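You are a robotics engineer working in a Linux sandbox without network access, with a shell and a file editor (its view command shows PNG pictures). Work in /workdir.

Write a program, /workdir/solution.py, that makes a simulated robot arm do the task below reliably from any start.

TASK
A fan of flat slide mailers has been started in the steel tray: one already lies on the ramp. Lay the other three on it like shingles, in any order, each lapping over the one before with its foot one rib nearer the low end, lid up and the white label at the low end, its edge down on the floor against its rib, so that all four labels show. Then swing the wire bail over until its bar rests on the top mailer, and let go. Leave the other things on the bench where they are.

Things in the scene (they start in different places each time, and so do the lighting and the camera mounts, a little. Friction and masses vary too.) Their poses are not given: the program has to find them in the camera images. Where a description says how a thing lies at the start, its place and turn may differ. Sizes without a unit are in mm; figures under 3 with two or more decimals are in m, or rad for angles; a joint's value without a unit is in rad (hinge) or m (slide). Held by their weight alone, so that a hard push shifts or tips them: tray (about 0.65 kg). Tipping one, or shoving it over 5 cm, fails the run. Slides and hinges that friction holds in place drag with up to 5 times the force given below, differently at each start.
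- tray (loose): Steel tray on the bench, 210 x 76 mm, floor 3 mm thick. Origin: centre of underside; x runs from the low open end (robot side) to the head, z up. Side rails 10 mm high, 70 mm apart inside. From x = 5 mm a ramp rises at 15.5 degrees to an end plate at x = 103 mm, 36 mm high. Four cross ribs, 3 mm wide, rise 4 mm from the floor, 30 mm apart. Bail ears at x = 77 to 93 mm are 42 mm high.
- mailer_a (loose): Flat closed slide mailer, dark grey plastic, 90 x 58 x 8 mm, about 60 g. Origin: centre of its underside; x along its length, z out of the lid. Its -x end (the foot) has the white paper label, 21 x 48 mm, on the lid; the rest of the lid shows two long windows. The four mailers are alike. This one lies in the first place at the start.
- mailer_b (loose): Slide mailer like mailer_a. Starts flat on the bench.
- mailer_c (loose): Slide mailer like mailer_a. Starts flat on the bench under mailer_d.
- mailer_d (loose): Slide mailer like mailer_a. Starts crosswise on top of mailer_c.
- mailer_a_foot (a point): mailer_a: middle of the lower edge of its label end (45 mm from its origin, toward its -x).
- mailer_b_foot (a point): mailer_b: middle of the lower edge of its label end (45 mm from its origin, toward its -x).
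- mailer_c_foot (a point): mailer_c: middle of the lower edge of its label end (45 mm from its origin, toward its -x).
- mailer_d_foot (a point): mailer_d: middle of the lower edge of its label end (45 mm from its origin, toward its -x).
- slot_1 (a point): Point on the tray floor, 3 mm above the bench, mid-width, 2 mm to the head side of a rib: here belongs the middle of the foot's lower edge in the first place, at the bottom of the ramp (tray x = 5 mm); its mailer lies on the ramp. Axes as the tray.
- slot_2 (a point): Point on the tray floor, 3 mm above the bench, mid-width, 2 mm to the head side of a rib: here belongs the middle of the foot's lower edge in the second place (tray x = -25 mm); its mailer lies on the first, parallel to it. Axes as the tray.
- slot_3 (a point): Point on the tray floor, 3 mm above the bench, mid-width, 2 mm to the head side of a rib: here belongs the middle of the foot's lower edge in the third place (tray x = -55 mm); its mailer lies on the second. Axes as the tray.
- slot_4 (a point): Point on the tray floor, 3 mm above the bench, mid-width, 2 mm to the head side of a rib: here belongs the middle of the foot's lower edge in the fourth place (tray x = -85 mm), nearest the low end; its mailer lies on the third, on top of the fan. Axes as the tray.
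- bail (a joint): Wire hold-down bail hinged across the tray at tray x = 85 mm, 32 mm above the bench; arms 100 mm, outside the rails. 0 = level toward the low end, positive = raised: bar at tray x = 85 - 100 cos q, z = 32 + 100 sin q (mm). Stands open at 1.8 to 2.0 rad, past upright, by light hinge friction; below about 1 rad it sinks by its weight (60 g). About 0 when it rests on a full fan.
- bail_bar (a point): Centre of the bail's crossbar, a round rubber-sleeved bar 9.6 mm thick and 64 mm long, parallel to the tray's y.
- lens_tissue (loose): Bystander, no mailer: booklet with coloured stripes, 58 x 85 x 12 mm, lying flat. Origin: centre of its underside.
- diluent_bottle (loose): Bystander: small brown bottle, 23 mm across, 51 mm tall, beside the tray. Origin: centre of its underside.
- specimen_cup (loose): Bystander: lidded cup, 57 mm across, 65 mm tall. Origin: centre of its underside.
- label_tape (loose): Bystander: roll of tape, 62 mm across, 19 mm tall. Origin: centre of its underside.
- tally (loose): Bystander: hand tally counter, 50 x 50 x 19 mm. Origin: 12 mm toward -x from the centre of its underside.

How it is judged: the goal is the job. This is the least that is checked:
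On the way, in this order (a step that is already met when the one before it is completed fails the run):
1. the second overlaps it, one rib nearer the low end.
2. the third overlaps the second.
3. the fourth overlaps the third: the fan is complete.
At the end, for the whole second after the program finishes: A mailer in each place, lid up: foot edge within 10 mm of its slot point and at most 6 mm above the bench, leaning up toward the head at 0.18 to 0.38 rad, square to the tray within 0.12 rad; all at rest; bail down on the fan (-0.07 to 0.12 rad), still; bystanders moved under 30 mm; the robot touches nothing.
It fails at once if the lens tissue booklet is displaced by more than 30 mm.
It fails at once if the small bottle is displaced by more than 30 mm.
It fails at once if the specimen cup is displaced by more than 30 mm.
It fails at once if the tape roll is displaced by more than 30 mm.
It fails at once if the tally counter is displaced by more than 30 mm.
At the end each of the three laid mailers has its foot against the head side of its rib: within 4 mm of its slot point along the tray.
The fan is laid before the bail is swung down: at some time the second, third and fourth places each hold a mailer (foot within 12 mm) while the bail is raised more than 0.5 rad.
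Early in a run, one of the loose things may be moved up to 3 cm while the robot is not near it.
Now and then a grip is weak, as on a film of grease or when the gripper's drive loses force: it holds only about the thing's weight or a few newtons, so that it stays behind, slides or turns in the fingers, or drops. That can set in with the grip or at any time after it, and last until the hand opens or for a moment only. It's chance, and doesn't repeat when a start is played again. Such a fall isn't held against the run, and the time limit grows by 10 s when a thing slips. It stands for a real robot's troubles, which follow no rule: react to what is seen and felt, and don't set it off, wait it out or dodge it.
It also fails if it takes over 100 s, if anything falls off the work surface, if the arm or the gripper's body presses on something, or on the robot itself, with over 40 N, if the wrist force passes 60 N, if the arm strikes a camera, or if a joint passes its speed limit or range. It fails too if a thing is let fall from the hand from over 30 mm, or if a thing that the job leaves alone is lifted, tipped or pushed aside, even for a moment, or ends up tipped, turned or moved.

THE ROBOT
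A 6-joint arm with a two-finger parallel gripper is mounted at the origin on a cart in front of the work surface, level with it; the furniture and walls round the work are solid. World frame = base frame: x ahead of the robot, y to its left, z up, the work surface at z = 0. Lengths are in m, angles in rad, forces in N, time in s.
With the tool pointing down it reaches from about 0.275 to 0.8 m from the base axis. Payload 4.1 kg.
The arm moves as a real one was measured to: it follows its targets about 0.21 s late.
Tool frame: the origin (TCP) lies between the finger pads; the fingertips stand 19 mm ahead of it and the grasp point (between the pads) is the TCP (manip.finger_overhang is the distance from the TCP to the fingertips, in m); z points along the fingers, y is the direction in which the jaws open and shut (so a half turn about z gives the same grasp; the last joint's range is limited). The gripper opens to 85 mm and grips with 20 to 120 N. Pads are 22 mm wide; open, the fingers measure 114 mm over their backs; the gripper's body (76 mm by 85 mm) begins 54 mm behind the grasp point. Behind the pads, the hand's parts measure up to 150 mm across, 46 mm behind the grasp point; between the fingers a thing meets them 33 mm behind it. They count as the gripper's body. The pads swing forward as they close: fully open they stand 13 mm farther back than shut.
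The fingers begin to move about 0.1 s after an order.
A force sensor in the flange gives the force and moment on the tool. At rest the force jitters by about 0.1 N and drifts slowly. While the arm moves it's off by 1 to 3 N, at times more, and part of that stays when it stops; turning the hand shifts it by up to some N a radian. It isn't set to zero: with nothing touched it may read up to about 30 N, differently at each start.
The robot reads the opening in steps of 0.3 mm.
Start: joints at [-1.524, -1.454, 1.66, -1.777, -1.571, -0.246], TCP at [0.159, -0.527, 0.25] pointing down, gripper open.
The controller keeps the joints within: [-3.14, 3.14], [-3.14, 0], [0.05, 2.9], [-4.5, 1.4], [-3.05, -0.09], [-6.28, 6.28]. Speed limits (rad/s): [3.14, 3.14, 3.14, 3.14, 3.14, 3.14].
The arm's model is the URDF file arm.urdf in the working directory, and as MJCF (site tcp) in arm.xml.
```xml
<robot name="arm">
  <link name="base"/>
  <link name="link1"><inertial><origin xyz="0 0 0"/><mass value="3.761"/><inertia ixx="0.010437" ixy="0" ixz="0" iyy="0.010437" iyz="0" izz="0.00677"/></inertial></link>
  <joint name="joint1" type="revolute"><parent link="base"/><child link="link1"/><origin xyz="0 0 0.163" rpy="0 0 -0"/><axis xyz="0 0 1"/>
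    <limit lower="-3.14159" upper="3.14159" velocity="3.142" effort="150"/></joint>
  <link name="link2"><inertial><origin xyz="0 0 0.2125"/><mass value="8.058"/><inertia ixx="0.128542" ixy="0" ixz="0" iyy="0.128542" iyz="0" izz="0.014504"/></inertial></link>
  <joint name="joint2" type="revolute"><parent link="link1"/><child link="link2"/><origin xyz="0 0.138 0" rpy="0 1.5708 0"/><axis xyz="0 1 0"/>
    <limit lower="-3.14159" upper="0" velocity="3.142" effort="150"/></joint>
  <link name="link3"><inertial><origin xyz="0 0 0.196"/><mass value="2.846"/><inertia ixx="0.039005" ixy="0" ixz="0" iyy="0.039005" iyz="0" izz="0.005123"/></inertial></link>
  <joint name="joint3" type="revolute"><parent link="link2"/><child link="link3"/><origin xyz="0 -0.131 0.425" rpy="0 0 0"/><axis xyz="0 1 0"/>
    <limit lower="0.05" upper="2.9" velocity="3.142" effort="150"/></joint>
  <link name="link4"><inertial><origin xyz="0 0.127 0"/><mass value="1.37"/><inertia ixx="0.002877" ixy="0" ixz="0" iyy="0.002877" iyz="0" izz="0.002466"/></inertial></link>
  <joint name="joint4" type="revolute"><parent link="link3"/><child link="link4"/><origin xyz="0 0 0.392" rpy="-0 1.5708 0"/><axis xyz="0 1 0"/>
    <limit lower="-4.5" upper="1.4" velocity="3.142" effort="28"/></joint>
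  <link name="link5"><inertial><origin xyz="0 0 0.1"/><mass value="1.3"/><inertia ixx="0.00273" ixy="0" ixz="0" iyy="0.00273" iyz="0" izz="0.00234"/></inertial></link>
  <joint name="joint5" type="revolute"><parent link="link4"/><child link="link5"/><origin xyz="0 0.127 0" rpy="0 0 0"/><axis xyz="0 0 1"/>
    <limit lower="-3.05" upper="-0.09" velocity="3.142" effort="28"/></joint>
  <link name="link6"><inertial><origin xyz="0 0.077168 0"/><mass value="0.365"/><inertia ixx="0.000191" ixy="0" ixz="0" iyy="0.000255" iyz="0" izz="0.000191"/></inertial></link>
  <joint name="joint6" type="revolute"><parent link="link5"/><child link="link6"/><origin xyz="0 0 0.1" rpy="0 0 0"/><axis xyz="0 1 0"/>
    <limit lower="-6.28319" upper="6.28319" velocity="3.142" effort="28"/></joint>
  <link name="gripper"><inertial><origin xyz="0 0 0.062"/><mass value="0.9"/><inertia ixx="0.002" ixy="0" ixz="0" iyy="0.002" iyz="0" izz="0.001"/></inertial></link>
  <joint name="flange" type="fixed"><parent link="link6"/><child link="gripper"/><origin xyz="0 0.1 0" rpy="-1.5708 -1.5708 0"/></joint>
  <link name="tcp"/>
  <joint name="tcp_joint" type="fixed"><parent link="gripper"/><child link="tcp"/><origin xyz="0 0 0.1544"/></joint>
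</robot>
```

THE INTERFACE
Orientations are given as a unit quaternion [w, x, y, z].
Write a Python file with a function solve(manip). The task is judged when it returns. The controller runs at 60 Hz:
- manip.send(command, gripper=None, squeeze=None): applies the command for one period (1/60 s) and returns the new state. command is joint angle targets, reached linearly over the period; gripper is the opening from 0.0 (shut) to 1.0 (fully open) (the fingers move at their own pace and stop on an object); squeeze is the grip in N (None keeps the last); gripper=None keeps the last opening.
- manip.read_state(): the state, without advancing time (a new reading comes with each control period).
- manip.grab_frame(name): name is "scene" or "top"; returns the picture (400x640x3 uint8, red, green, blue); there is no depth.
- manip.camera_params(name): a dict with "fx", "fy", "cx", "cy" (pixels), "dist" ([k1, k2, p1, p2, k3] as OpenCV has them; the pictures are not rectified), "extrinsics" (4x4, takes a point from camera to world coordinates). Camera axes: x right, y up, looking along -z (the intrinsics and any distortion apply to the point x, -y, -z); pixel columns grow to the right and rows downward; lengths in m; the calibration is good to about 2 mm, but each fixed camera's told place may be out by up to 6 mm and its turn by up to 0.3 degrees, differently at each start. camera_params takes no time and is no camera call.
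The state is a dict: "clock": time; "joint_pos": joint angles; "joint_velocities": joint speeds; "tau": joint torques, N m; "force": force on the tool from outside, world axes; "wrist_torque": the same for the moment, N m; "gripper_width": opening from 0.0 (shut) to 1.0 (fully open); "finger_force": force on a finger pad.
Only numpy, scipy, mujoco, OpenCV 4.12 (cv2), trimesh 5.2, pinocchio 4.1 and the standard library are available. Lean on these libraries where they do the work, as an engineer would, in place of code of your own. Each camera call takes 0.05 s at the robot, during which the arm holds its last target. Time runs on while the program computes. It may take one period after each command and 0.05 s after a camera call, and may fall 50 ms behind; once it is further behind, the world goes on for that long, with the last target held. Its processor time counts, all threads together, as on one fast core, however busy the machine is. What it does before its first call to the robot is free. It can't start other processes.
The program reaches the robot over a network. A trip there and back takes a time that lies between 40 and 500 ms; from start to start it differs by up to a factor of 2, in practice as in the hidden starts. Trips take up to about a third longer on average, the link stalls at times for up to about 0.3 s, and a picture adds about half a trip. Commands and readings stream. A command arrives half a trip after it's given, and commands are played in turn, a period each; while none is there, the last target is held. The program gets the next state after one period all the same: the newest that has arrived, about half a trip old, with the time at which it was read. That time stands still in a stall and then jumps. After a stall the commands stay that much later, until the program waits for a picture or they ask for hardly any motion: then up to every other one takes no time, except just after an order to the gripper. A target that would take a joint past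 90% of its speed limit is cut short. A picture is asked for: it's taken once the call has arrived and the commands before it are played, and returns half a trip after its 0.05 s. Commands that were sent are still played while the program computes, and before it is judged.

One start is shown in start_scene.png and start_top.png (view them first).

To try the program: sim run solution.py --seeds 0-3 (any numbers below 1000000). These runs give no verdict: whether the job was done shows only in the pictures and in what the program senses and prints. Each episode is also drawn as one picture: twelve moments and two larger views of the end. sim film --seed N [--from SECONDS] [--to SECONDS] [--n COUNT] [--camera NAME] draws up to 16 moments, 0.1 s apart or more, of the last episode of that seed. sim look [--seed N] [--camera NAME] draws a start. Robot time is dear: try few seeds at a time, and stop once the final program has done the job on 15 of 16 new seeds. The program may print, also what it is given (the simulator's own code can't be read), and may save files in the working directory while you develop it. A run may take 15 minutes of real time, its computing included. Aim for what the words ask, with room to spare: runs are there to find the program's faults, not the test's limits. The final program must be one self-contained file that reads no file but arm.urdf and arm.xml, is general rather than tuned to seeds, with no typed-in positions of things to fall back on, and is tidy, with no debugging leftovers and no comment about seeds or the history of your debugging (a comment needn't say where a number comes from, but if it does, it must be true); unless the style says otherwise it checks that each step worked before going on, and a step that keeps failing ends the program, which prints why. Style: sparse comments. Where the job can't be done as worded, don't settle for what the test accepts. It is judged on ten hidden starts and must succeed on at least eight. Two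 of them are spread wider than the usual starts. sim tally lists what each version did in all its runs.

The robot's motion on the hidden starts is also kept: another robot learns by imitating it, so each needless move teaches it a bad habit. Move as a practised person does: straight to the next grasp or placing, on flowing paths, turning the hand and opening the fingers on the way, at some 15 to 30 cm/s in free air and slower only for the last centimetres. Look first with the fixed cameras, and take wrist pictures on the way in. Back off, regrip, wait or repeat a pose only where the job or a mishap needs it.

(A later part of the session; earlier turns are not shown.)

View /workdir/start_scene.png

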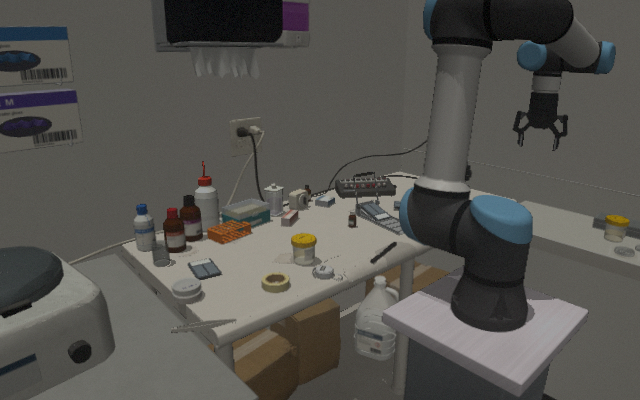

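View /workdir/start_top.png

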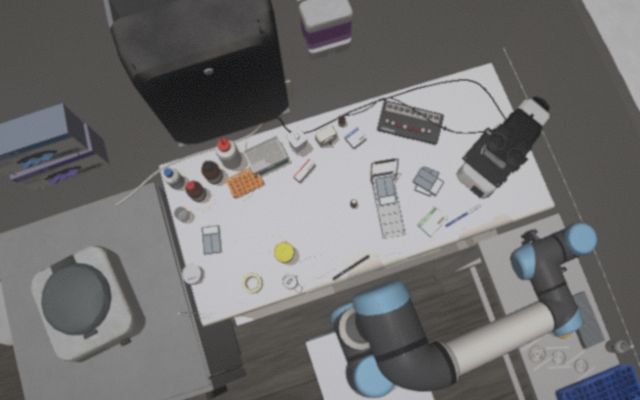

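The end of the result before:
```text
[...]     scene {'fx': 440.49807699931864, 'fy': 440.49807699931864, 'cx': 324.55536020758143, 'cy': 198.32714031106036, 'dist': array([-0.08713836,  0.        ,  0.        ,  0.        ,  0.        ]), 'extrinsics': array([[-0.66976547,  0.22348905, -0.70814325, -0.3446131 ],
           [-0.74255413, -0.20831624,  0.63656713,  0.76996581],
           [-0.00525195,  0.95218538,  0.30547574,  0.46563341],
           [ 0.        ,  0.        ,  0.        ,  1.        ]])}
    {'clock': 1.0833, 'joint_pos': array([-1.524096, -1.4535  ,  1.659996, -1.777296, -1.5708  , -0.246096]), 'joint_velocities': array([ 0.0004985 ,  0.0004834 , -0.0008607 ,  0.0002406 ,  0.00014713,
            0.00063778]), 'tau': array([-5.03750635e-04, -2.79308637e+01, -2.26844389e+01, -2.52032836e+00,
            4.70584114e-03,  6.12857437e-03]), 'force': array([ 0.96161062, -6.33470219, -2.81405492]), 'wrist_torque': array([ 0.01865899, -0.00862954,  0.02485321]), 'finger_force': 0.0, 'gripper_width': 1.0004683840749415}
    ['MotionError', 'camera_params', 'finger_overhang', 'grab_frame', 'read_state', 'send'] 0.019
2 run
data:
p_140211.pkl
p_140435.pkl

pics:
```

```bash
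cd /workdir; for s in 2 3 4; do sim look --seed $s --camera top; done; sim look --seed 2; ls pics
cat > v.py <<'E'
import pickle,cv2,numpy as np,glob
def proj(c,P):
    E=np.array(c['extrinsics']);p=(P-E[:3,3])@E[:3,:3];x=p[...,0]/-p[...,2];y=p[...,1]/p[...,2]
    k=1+c['dist'][0]*(x*x+y*y);return np.stack([c['fx']*x*k+c['cx'],c['fy']*y*k+c['cy']],-1)
for i,f in enumerate(sorted(glob.glob('data/p_*'))):
    d=pickle.load(open(f,'rb'))
    X,Y=np.meshgrid(np.arange(.9,.2,-.001),np.arange(.65,-.65,-.001),indexing='ij')
    P=np.stack([X,Y,0*X+.008],-1)
    o=[]
    for n in('top','scene'):
        u=proj(d[n],P).astype(np.float32)
        o.append(cv2.remap(d[n+'_img'][0],u[...,0],u[...,1],cv2.INTER_CUBIC))
        print(np.std(d[n+'_img'][0].astype(float)-d[n+'_img'][1])/1.414)
    cv2.imwrite(f'o{i}.png',np.vstack(o)[...,::-1])
E
python3 v.py
```

View /workdir/o0.png

View /workdir/o1.png

```text
picture: /workdir/pics/look_1.png
picture: /workdir/pics/look_2.png
picture: /workdir/pics/look_3.png
picture: /workdir/pics/look_4.png
look_1.png
look_2.png
look_3.png
look_4.png
1.6825721807559213
1.9044703403283145
1.6082354589032333
1.7993073913715723
```

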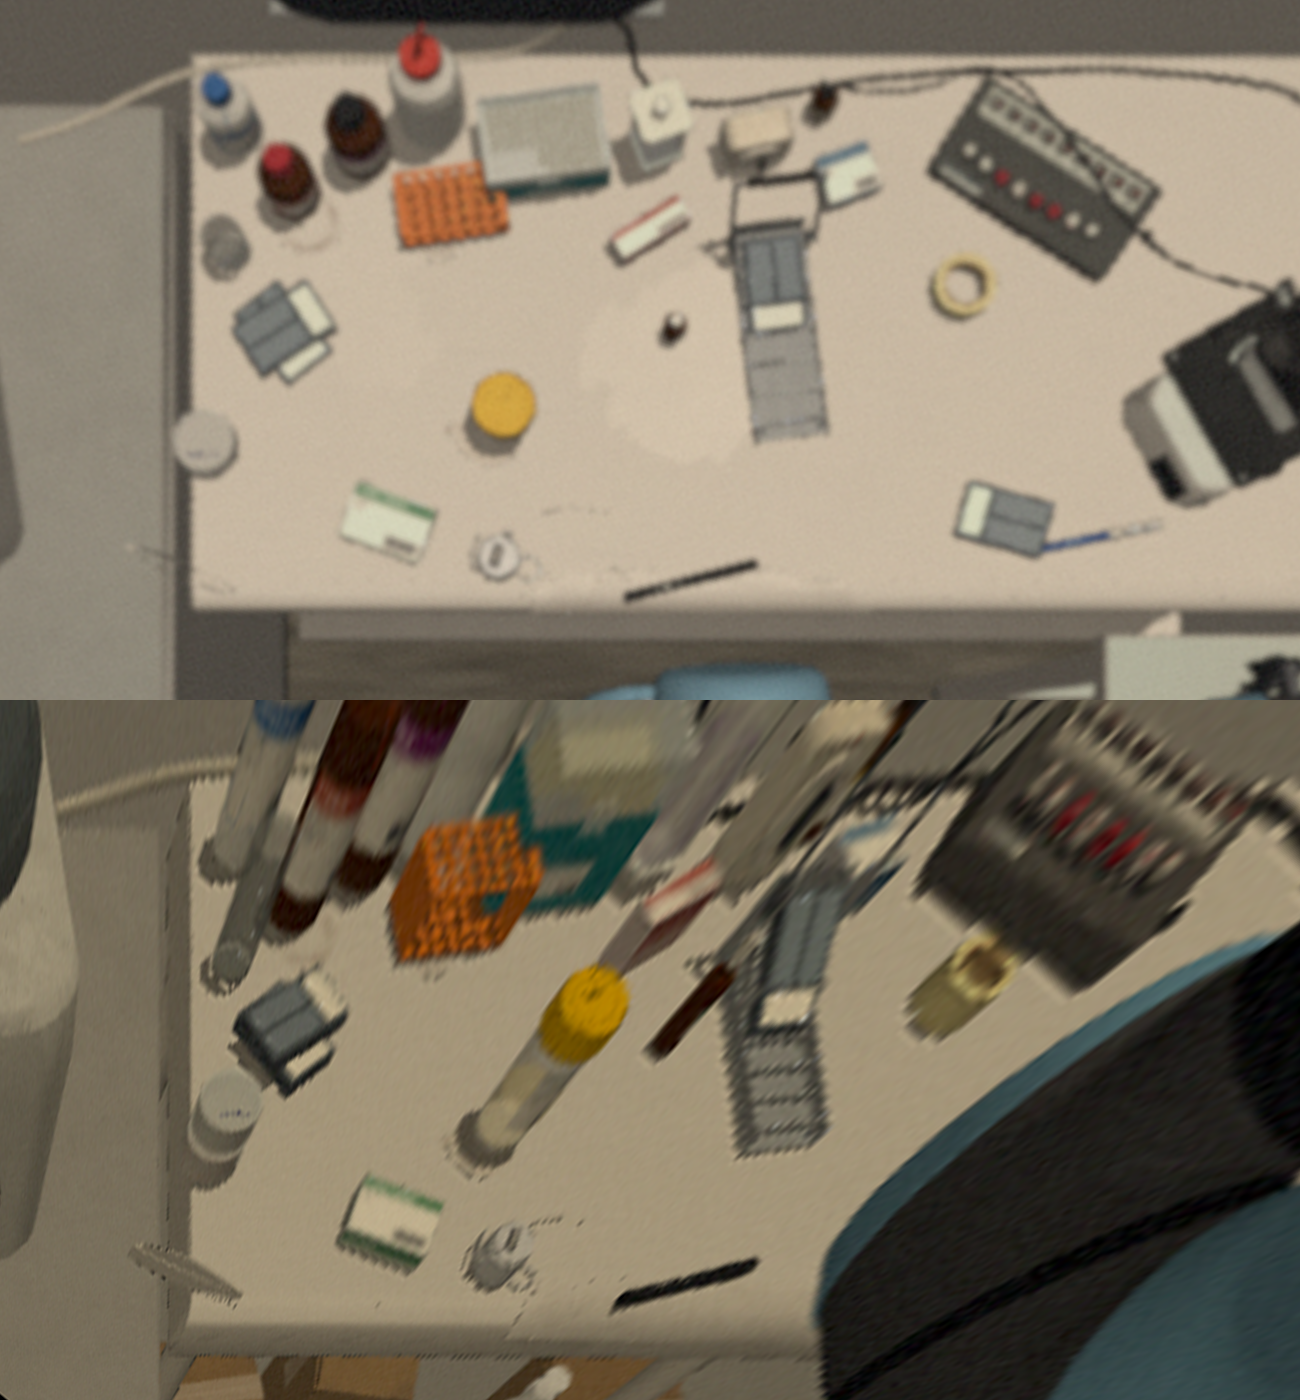

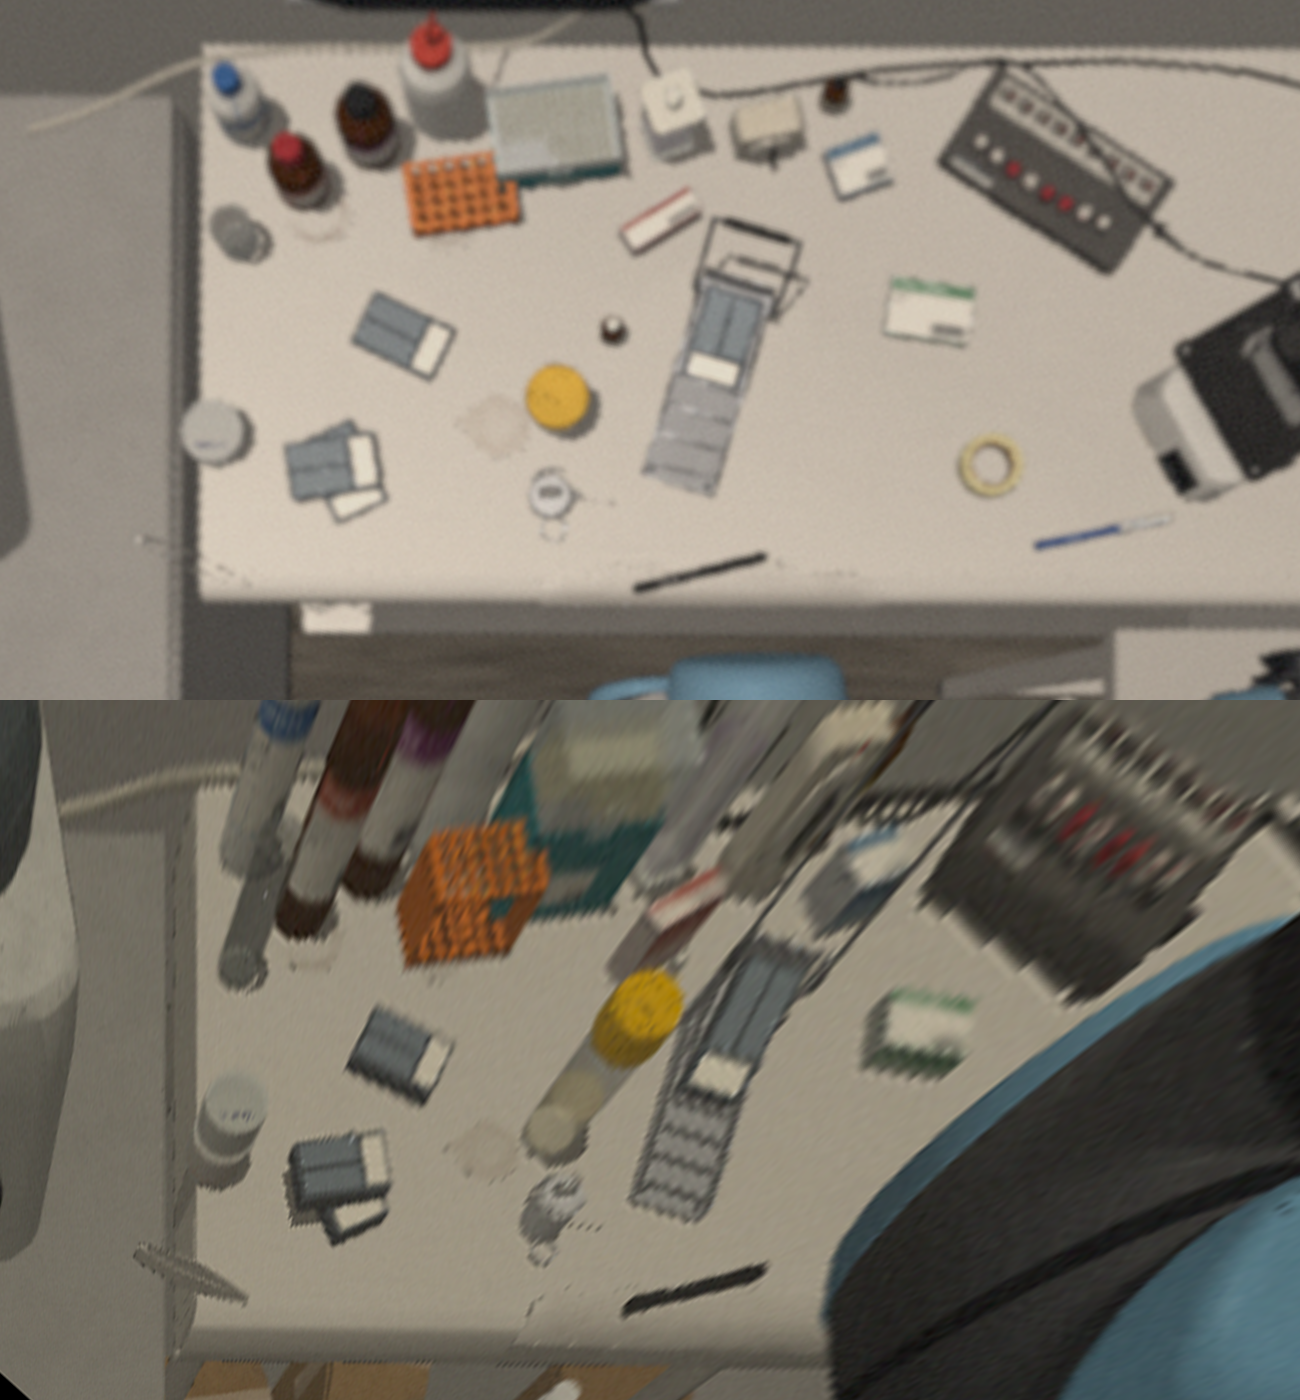

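```bash
cd /workdir; for s in 5 6 7 8 9 10 11 12 13; do sim look --seed $s --camera top; done >/dev/null; python3 -c "
import cv2,numpy as np
ims=[cv2.imread(f'pics/look_{i}.png') for i in [1,2,3,5,6,7,8,9,10,11,12,13]]
print(ims[0].shape)
ims=[cv2.resize(cv2.resize(i,(640,400))[60:340,140:580],None,fx=1.4,fy=1.4,interpolation=cv2.INTER_CUBIC) for i in ims]
cv2.imwrite('m.png',np.vstack([np.hstack(ims[i:i+3]) for i in range(0,12,3)]))"
```

View /workdir/m.png

View /workdir/pics/look_4.png

```text
(400, 640, 3)
```

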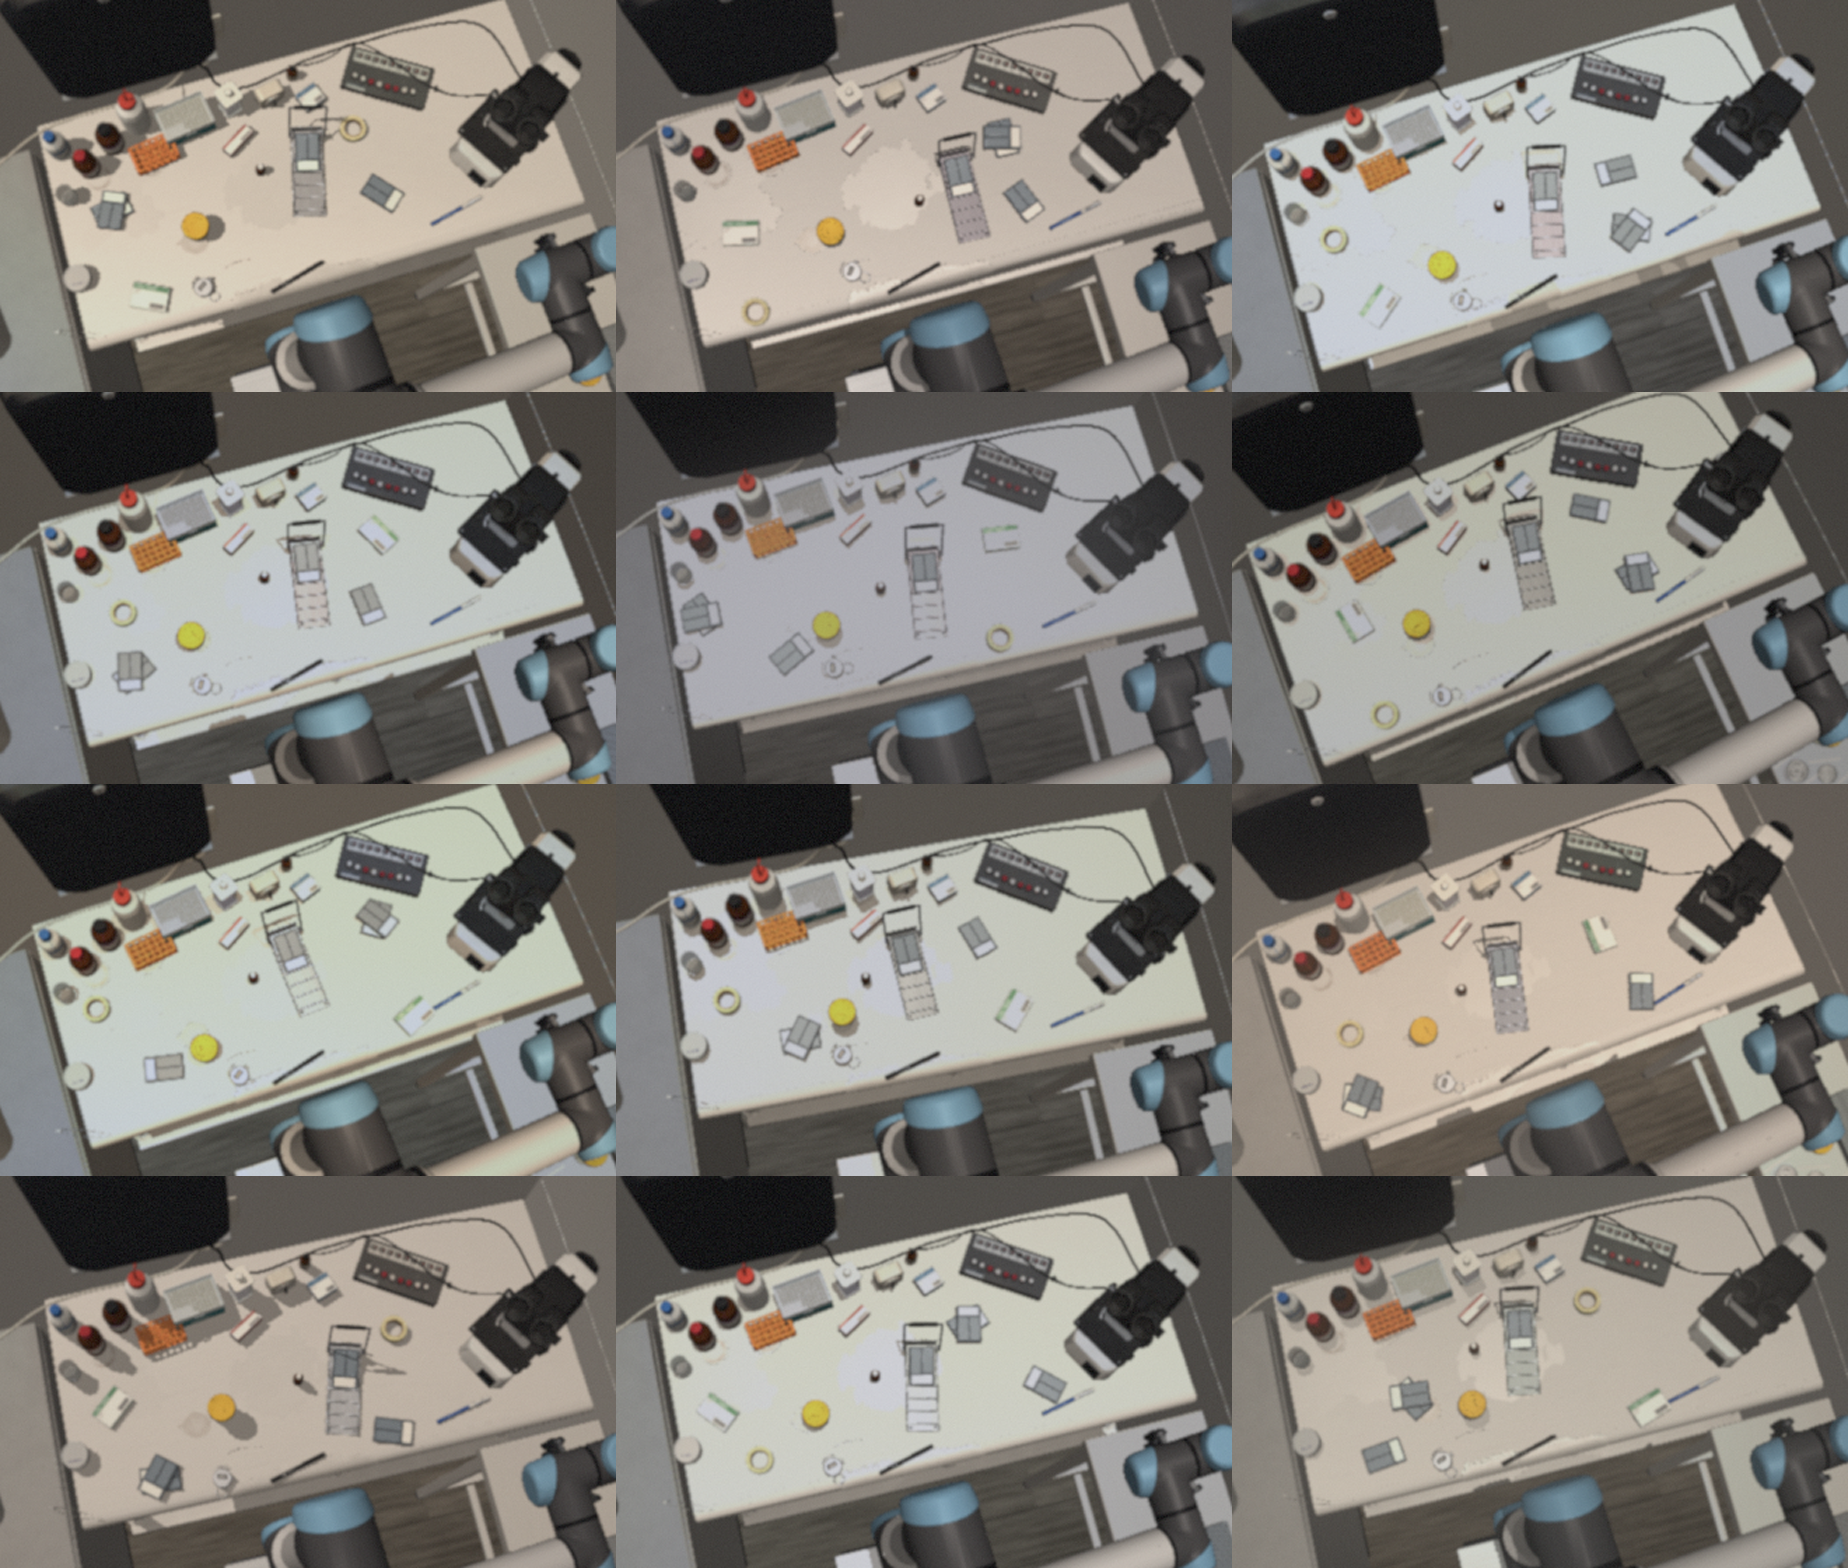

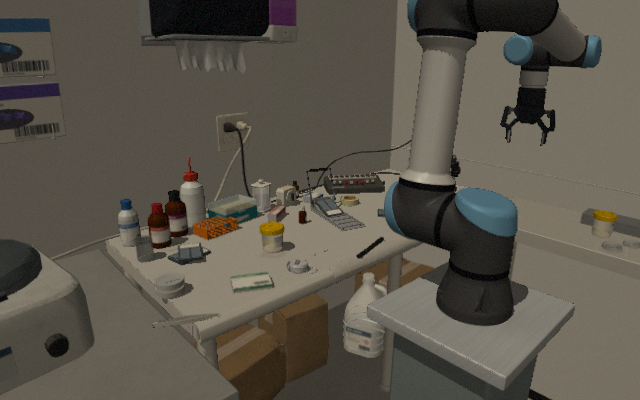

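```bash
cd /workdir; cat > probe2.py <<'E'
import numpy as np, cv2, pickle, mujoco
from scipy.spatial.transform import Rotation as Rot
M=mujoco.MjModel.from_xml_path("arm.xml");D=mujoco.MjData(M)
def fk(q):
    D.qpos[:]=q;mujoco.mj_kinematics(M,D);return D.site_xpos[0].copy(),D.site_xmat[0].reshape(3,3).copy()
def RR(p): return Rot.from_euler("ZY",[p[3],-p[4]]).as_matrix()@np.diag([1,-1,-1.])
def ik(p,q):
    q=q.copy();R=RR(p);J=np.zeros((6,6))
    for _ in range(4):
        x,Rc=fk(q);mujoco.mj_comPos(M,D);mujoco.mj_jacSite(M,D,J[:3],J[3:],0)
        q+=np.linalg.solve(J,np.r_[p[:3]-x,Rot.from_matrix(R@Rc.T).as_rotvec()])
    return q
def solve(manip):
    d={n:manip.camera_params(n) for n in("top","scene")};d['shots']=[];d['log']=[]
    s=manip.read_state();q=np.array(s['joint_pos']);x,R=fk(q)
    p=np.r_[x,np.arctan2(R[1,0],R[0,0]),0];print(p,R.round(2))
    rng=np.random.default_rng(int(abs(d["top"]["extrinsics"][0][3])*1e6))
    def shot():
        d['shots'].append(dict(q=q.copy(),top=manip.grab_frame("top"),scene=manip.grab_frame("scene"),s=manip.read_state()))
    shot()
    W=[[.36,-.25,.22,p[3]*.5,0],[.55,-.2,.2,0,0],[.52,-.05,.2,0,.27],[.55,.25,.2,.7,0],[.4,.3,.2,-.7,0]]
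    for i,w in enumerate(W):
        w=np.array(w)+np.r_[rng.uniform(-.03,.03,2),0,rng.uniform(-.3,.3),0];T=max(.8,np.linalg.norm(w[:3]-p[:3])/.3);n=int(T*60)
        g=[.9,.68,.68,.1,1][i]
        for k in range(n+36):
            t=min(1,(k+1)/n);q=ik(p+(w-p)*(10*t**3-15*t**4+6*t**5),q)
            d['log'].append((q.copy(),g,manip.send(q,g)))
        p=w;shot()
    pickle.dump(d,open("data/c_%d.pkl"%int(abs(d["top"]["extrinsics"][0][3])*1e6),"wb"))
E
sim run probe2.py --seeds 2-3; ls data
```

```text
seed 2: ran (11.88 s)
  peaks (forces smoothed over 0.04 s; joint_speed as a share of its limit): {'wrist_N': 1.73, 'joint_speed': 0.88}
  printed:
    [ 0.15875357 -0.52656819  0.25029953 -1.27799633  0.        ] [[ 0.29 -0.96 -0.  ]
     [-0.96 -0.29  0.  ]
     [-0.    0.   -1.  ]]
seed 3: ran (11.77 s)
  peaks (forces smoothed over 0.04 s; joint_speed as a share of its limit): {'wrist_N': 2.1, 'joint_speed': 0.88}
  printed:
    [ 0.1587568  -0.52657206  0.25030534 -1.27799633  0.        ] [[ 0.29 -0.96  0.  ]
     [-0.96 -0.29  0.  ]
     [-0.   -0.   -1.  ]]
seed 2 drawn, picture: /workdir/pics/film_4_2.png
seed 3 drawn, picture: /workdir/pics/film_4_3.png
2 run
c_126483.pkl
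c_141733.pkl
p_140211.pkl
p_140435.pkl
```

View /workdir/pics/film_4_2.png

```bash
cd /workdir; cat > v2.py <<'E'
import pickle,cv2,numpy as np,glob
d=pickle.load(open('data/c_126483.pkl','rb'))
cv2.imwrite('m.png',np.vstack([np.hstack([s['top'] for s in d['shots'][i:i+3]]) for i in(0,3)]+[np.hstack([s['scene'] for s in d['shots'][i:i+3]]) for i in(0,3)])[...,::-1])
np.set_printoptions(precision=4,suppress=True,linewidth=200)
for i,(q,g,s) in enumerate(d['log'][:330]):
    if i%5==0: print(i,round(s['clock'],3),q[[0,1,5]],s['joint_pos'][[0,1,5]],g,round(s['gripper_width'],3),s['force'].round(1))
for s in d['shots']: print(s['q']-s['s']['joint_pos'],s['s']['clock'])
E
python3 v2.py; python3 -c "import matplotlib"
```

View /workdir/m.png

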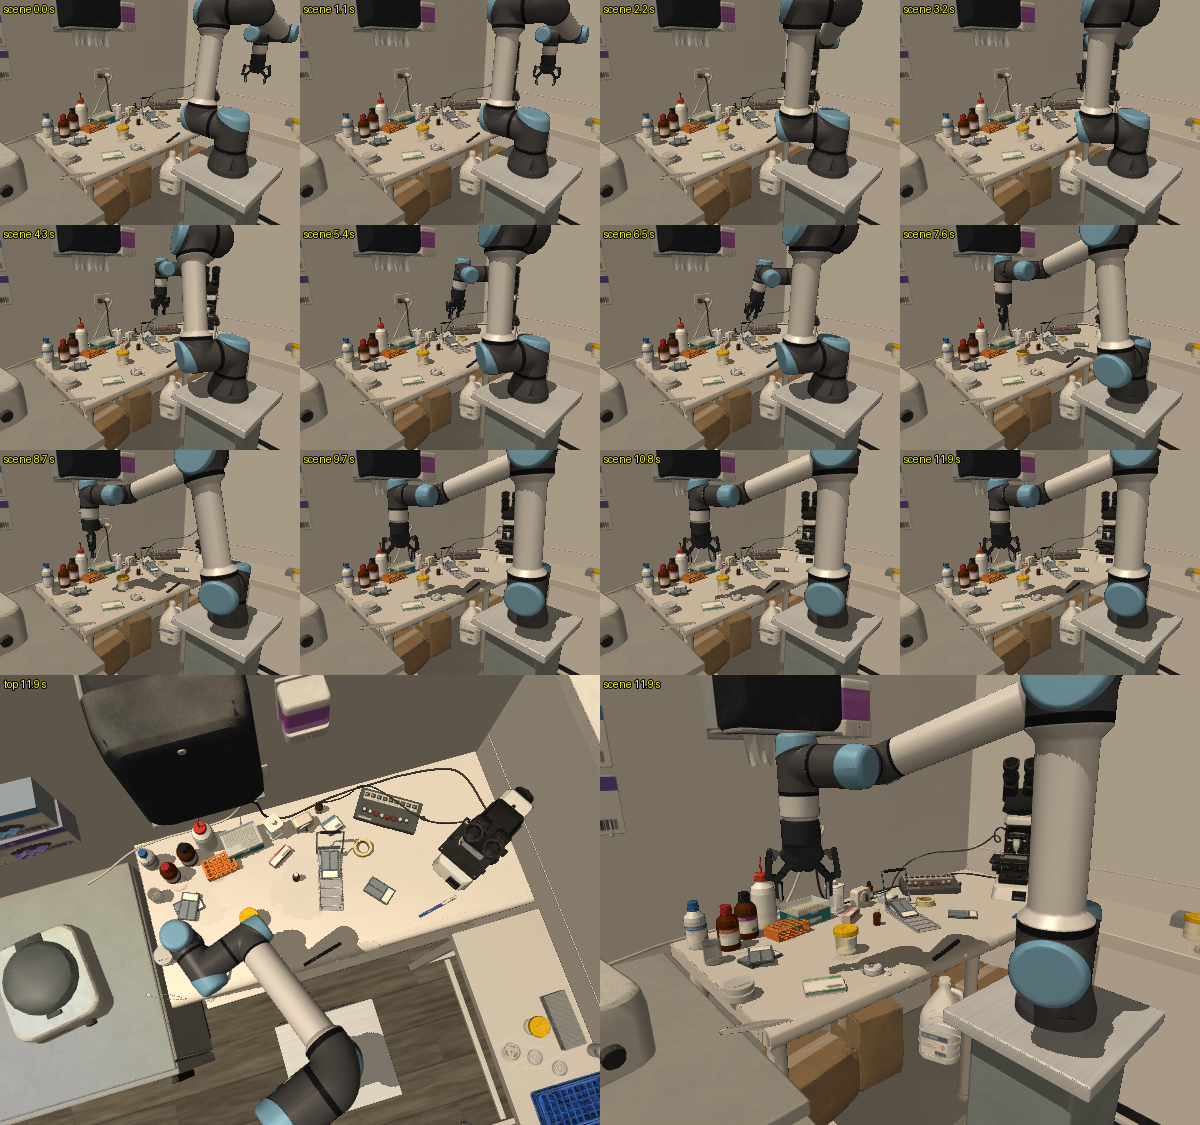

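```text
0 0.483 [-1.5241 -1.4535 -0.2461] [-1.5241 -1.4535 -0.2461] 0.9 1.0 [-0.2 -2.4 -9.5]
5 0.567 [-1.5217 -1.4562 -0.2484] [-1.5241 -1.4535 -0.2461] 0.9 1.0 [-0.3 -2.5 -9.4]
10 0.65 [-1.5108 -1.4683 -0.2588] [-1.5241 -1.4535 -0.2461] 0.9 1.0 [-0.2 -2.5 -9.4]
15 0.725 [-1.4872 -1.4928 -0.2796] [-1.5239 -1.4536 -0.2463] 0.9 0.948 [-0.5 -2.6 -9.5]
20 0.817 [-1.4482 -1.5288 -0.3096] [-1.522  -1.4558 -0.2482] 0.9 0.899 [-0.6 -3.1 -8.8]
25 0.9 [-1.3928 -1.5718 -0.3445] [-1.515  -1.4635 -0.255 ] 0.9 0.899 [-1.2 -4.1 -9.1]
30 0.983 [-1.3215 -1.6154 -0.3784] [-1.499  -1.48   -0.2692] 0.9 0.899 [-1.9 -3.8 -8.1]
35 1.075 [-1.2379 -1.6527 -0.4063] [-1.4681 -1.5088 -0.2933] 0.9 0.899 [-1.5 -4.6 -8.7]
40 1.15 [-1.1487 -1.679  -0.4259] [-1.4313 -1.5388 -0.3177] 0.9 0.899 [-1.6 -4.5 -7.8]
45 1.233 [-1.0633 -1.6931 -0.4377] [-1.3761 -1.5765 -0.3476] 0.9 0.899 [-1.9 -4.1 -9. ]
50 1.317 [-0.9915 -1.6975 -0.4439] [-1.3069 -1.614  -0.3765] 0.9 0.899 [ -1.2  -4.4 -10. ]
55 1.4 [-0.9401 -1.6969 -0.4469] [-1.2281 -1.6461 -0.4008] 0.9 0.899 [  1.   -3.3 -11.1]
60 1.483 [-0.9114 -1.6952 -0.4482] [-1.1463 -1.6695 -0.4191] 0.9 0.899 [  1.3  -1.6 -11.1]
65 1.558 [-0.9017 -1.6944 -0.4486] [-1.0768 -1.6827 -0.4305] 0.9 0.899 [  0.4   0.5 -10.2]
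70 1.658 [-0.901  -1.6944 -0.4487] [-0.9999 -1.6912 -0.4399] 0.9 0.899 [ -0.1  -0.7 -10. ]
75 1.733 [-0.901  -1.6944 -0.4487] [-0.9585 -1.6935 -0.4439] 0.9 0.899 [  0.4  -0.3 -10. ]
80 1.825 [-0.901  -1.6944 -0.4487] [-0.9276 -1.6942 -0.4465] 0.9 0.899 [  0.7  -0.5 -10. ]
85 1.892 [-0.901  -1.6944 -0.4487] [-0.9156 -1.6944 -0.4475] 0.9 0.899 [-0.3 -0.9 -8.9]
90 1.983 [-0.901  -1.6944 -0.4487] [-0.9072 -1.6944 -0.4482] 0.9 0.899 [-0.3 -0.9 -9.4]
95 2.067 [-0.901  -1.6944 -0.4487] [-0.9038 -1.6944 -0.4484] 0.9 0.899 [-0.2 -1.7 -9.6]
100 2.15 [-0.901  -1.6944 -0.4487] [-0.9023 -1.6944 -0.4485] 0.9 0.899 [-0.6 -1.8 -9.6]
105 2.675 [-0.901  -1.6944 -0.4487] [-0.9011 -1.6944 -0.4487] 0.68 0.899 [-0.8 -1.5 -9.4]
110 2.767 [-0.8938 -1.6881 -0.4477] [-0.901  -1.6944 -0.4487] 0.68 0.899 [-0.6 -1.6 -9.1]
115 2.858 [-0.8642 -1.6619 -0.4446] [-0.9011 -1.6944 -0.4487] 0.68 0.899 [-0.7 -1.4 -9.4]
120 2.942 [-0.8109 -1.6113 -0.4416] [-0.9005 -1.694  -0.4485] 0.68 0.847 [-1.1 -1.5 -9.7]
125 3.025 [-0.7442 -1.5406 -0.4438] [-0.8949 -1.689  -0.4479] 0.68 0.708 [-1.5 -2.  -9.6]
130 3.108 [-0.6776 -1.4607 -0.4539] [-0.8762 -1.6724 -0.4461] 0.68 0.678 [-2.1 -1.1 -9.1]
135 3.192 [-0.6221 -1.3852 -0.4698] [-0.8403 -1.6383 -0.4442] 0.68 0.678 [-2.2 -1.5 -9.4]
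140 3.275 [-0.5834 -1.3268 -0.4858] [-0.7918 -1.5884 -0.4446] 0.68 0.678 [ -2.   -1.1 -10.5]
145 3.358 [-0.5626 -1.2931 -0.4962] [-0.7356 -1.5252 -0.4496] 0.68 0.678 [-1.5 -1.4 -8.6]
150 3.442 [-0.5565 -1.2828 -0.4996] [-0.6799 -1.4564 -0.4596] 0.68 0.678 [-0.8 -0.2 -8.4]
155 3.508 [-0.5563 -1.2825 -0.4997] [-0.6409 -1.4045 -0.4697] 0.68 0.678 [ 1.1  0.  -8.6]
160 3.608 [-0.5563 -1.2825 -0.4997] [-0.5976 -1.3435 -0.4837] 0.68 0.678 [ 0.4 -0.6 -9.4]
165 3.7 [-0.5563 -1.2825 -0.4997] [-0.5752 -1.3105 -0.492 ] 0.68 0.678 [ 0.3 -0.7 -9.2]
170 3.775 [-0.5563 -1.2825 -0.4997] [-0.5658 -1.2966 -0.4957] 0.68 0.678 [-0.7  0.1 -9.1]
175 3.842 [-0.5563 -1.2825 -0.4997] [-0.5614 -1.2902 -0.4975] 0.68 0.678 [-0.9 -0.1 -8.8]
180 3.942 [-0.5563 -1.2825 -0.4997] [-0.5583 -1.2854 -0.4988] 0.68 0.678 [-0.3 -0.2 -9.1]
185 4.025 [-0.5563 -1.2825 -0.4997] [-0.5572 -1.2838 -0.4993] 0.68 0.678 [-0.8 -0.8 -9.5]
190 4.608 [-0.5563 -1.2827 -0.4997] [-0.5563 -1.2825 -0.4997] 0.68 0.678 [-0.7 -0.8 -8.9]
195 4.683 [-0.5546 -1.2911 -0.5023] [-0.5563 -1.2825 -0.4997] 0.68 0.678 [-0.6 -0.8 -9.1]
200 4.767 [-0.5493 -1.3182 -0.5106] [-0.5563 -1.2825 -0.4997] 0.68 0.678 [-0.7 -0.5 -8.9]
205 4.85 [-0.5399 -1.3645 -0.5246] [-0.5562 -1.283  -0.4998] 0.68 0.678 [-0.2 -0.8 -9.2]
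210 4.933 [-0.5275 -1.4232 -0.5418] [-0.5553 -1.288  -0.5015] 0.68 0.678 [-0.3 -1.5 -9.3]
215 5.017 [-0.514  -1.4839 -0.5587] [-0.5523 -1.3039 -0.5064] 0.68 0.678 [ -0.   -1.5 -10.1]
220 5.108 [-0.5016 -1.5367 -0.5724] [-0.5454 -1.3382 -0.5168] 0.68 0.678 [  0.6  -2.8 -10.2]
225 5.183 [-0.4922 -1.5743 -0.5815] [-0.5369 -1.3784 -0.5286] 0.68 0.678 [ -0.   -1.9 -10.3]
230 5.242 [-0.4873 -1.5936 -0.5859] [-0.5291 -1.4144 -0.5389] 0.68 0.678 [-0.2 -0.7 -9.7]
235 5.35 [-0.4861 -1.5982 -0.5869] [-0.5137 -1.4828 -0.5576] 0.68 0.678 [-1.2  0.1 -9.6]
240 5.433 [-0.4861 -1.5983 -0.5869] [-0.503  -1.5279 -0.5693] 0.68 0.678 [-1.7  0.6 -8.9]
245 5.508 [-0.4861 -1.5983 -0.5869] [-0.4958 -1.558  -0.5768] 0.68 0.678 [-2.8  0.2 -9.4]
250 5.592 [-0.4861 -1.5983 -0.5869] [-0.4908 -1.5785 -0.5819] 0.68 0.678 [-1.9  0.7 -9.2]
255 5.683 [-0.4861 -1.5983 -0.5869] [-0.4881 -1.5898 -0.5847] 0.68 0.678 [-0.7 -0.7 -9.2]
260 5.742 [-0.4861 -1.5983 -0.5869] [-0.4872 -1.5934 -0.5856] 0.68 0.678 [-0.6 -0.7 -8.9]
265 5.833 [-0.4861 -1.5983 -0.5869] [-0.4865 -1.5962 -0.5864] 0.68 0.678 [-0.9 -0.6 -8.6]
270 5.925 [-0.4861 -1.5983 -0.5869] [-0.4862 -1.5974 -0.5867] 0.68 0.678 [-1.4 -0.8 -8.6]
275 6.467 [-0.4856 -1.5983 -0.5871] [-0.486  -1.5983 -0.5869] 0.1 0.678 [-0.8 -0.6 -8.9]
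280 6.55 [-0.4777 -1.5985 -0.5894] [-0.486  -1.5983 -0.5869] 0.1 0.678 [-0.7 -0.5 -9. ]
285 6.625 [-0.4538 -1.5987 -0.5961] [-0.486  -1.5983 -0.5869] 0.1 0.678 [-0.7 -0.8 -8.7]
290 6.717 [-0.4093 -1.5971 -0.6071] [-0.4852 -1.5983 -0.5872] 0.1 0.57 [-0.3 -0.8 -9.5]
295 6.8 [-0.343  -1.5903 -0.6209] [-0.4798 -1.5984 -0.5888] 0.1 0.423 [-0.  -1.3 -9.5]
300 6.875 [-0.2574 -1.5746 -0.6355] [-0.4663 -1.5983 -0.5926] 0.1 0.292 [-0.7 -2.2 -7.9]
305 6.967 [-0.1587 -1.5474 -0.6499] [-0.4331 -1.5971 -0.6009] 0.1 0.127 [-1.  -2.5 -9.1]
310 7.042 [-0.056  -1.5092 -0.6643] [-0.3894 -1.5932 -0.6105] 0.1 0.101 [-1.2 -1.1 -9.4]
315 7.133 [ 0.041  -1.4639 -0.6793] [-0.3177 -1.5825 -0.624 ] 0.1 0.101 [ 0.4 -1.7 -8.9]
320 7.217 [ 0.1242 -1.4175 -0.6945] [-0.238  -1.5644 -0.637 ] 0.1 0.101 [-1.  -1.2 -9.4]
325 7.283 [ 0.1883 -1.3768 -0.7084] [-0.1662 -1.543  -0.6479] 0.1 0.101 [-1.5 -1.2 -7.5]
[0. 0. 0. 0. 0. 0.] 0.45
[ 0. -0.  0.  0. -0. -0.] 2.6583
[ 0.  0. -0.  0. -0. -0.] 4.575
[ 0. -0.  0. -0.  0. -0.] 6.4167
[ 0.  0. -0.  0. -0.  0.] 8.6583
[ 0.     -0.      0.      0.      0.      0.0001] 10.525
Traceback (most recent call last):
  File "<string>", line 1, in <module>
    import matplotlib
ModuleNotFoundError: No module named 'matplotlib'
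```

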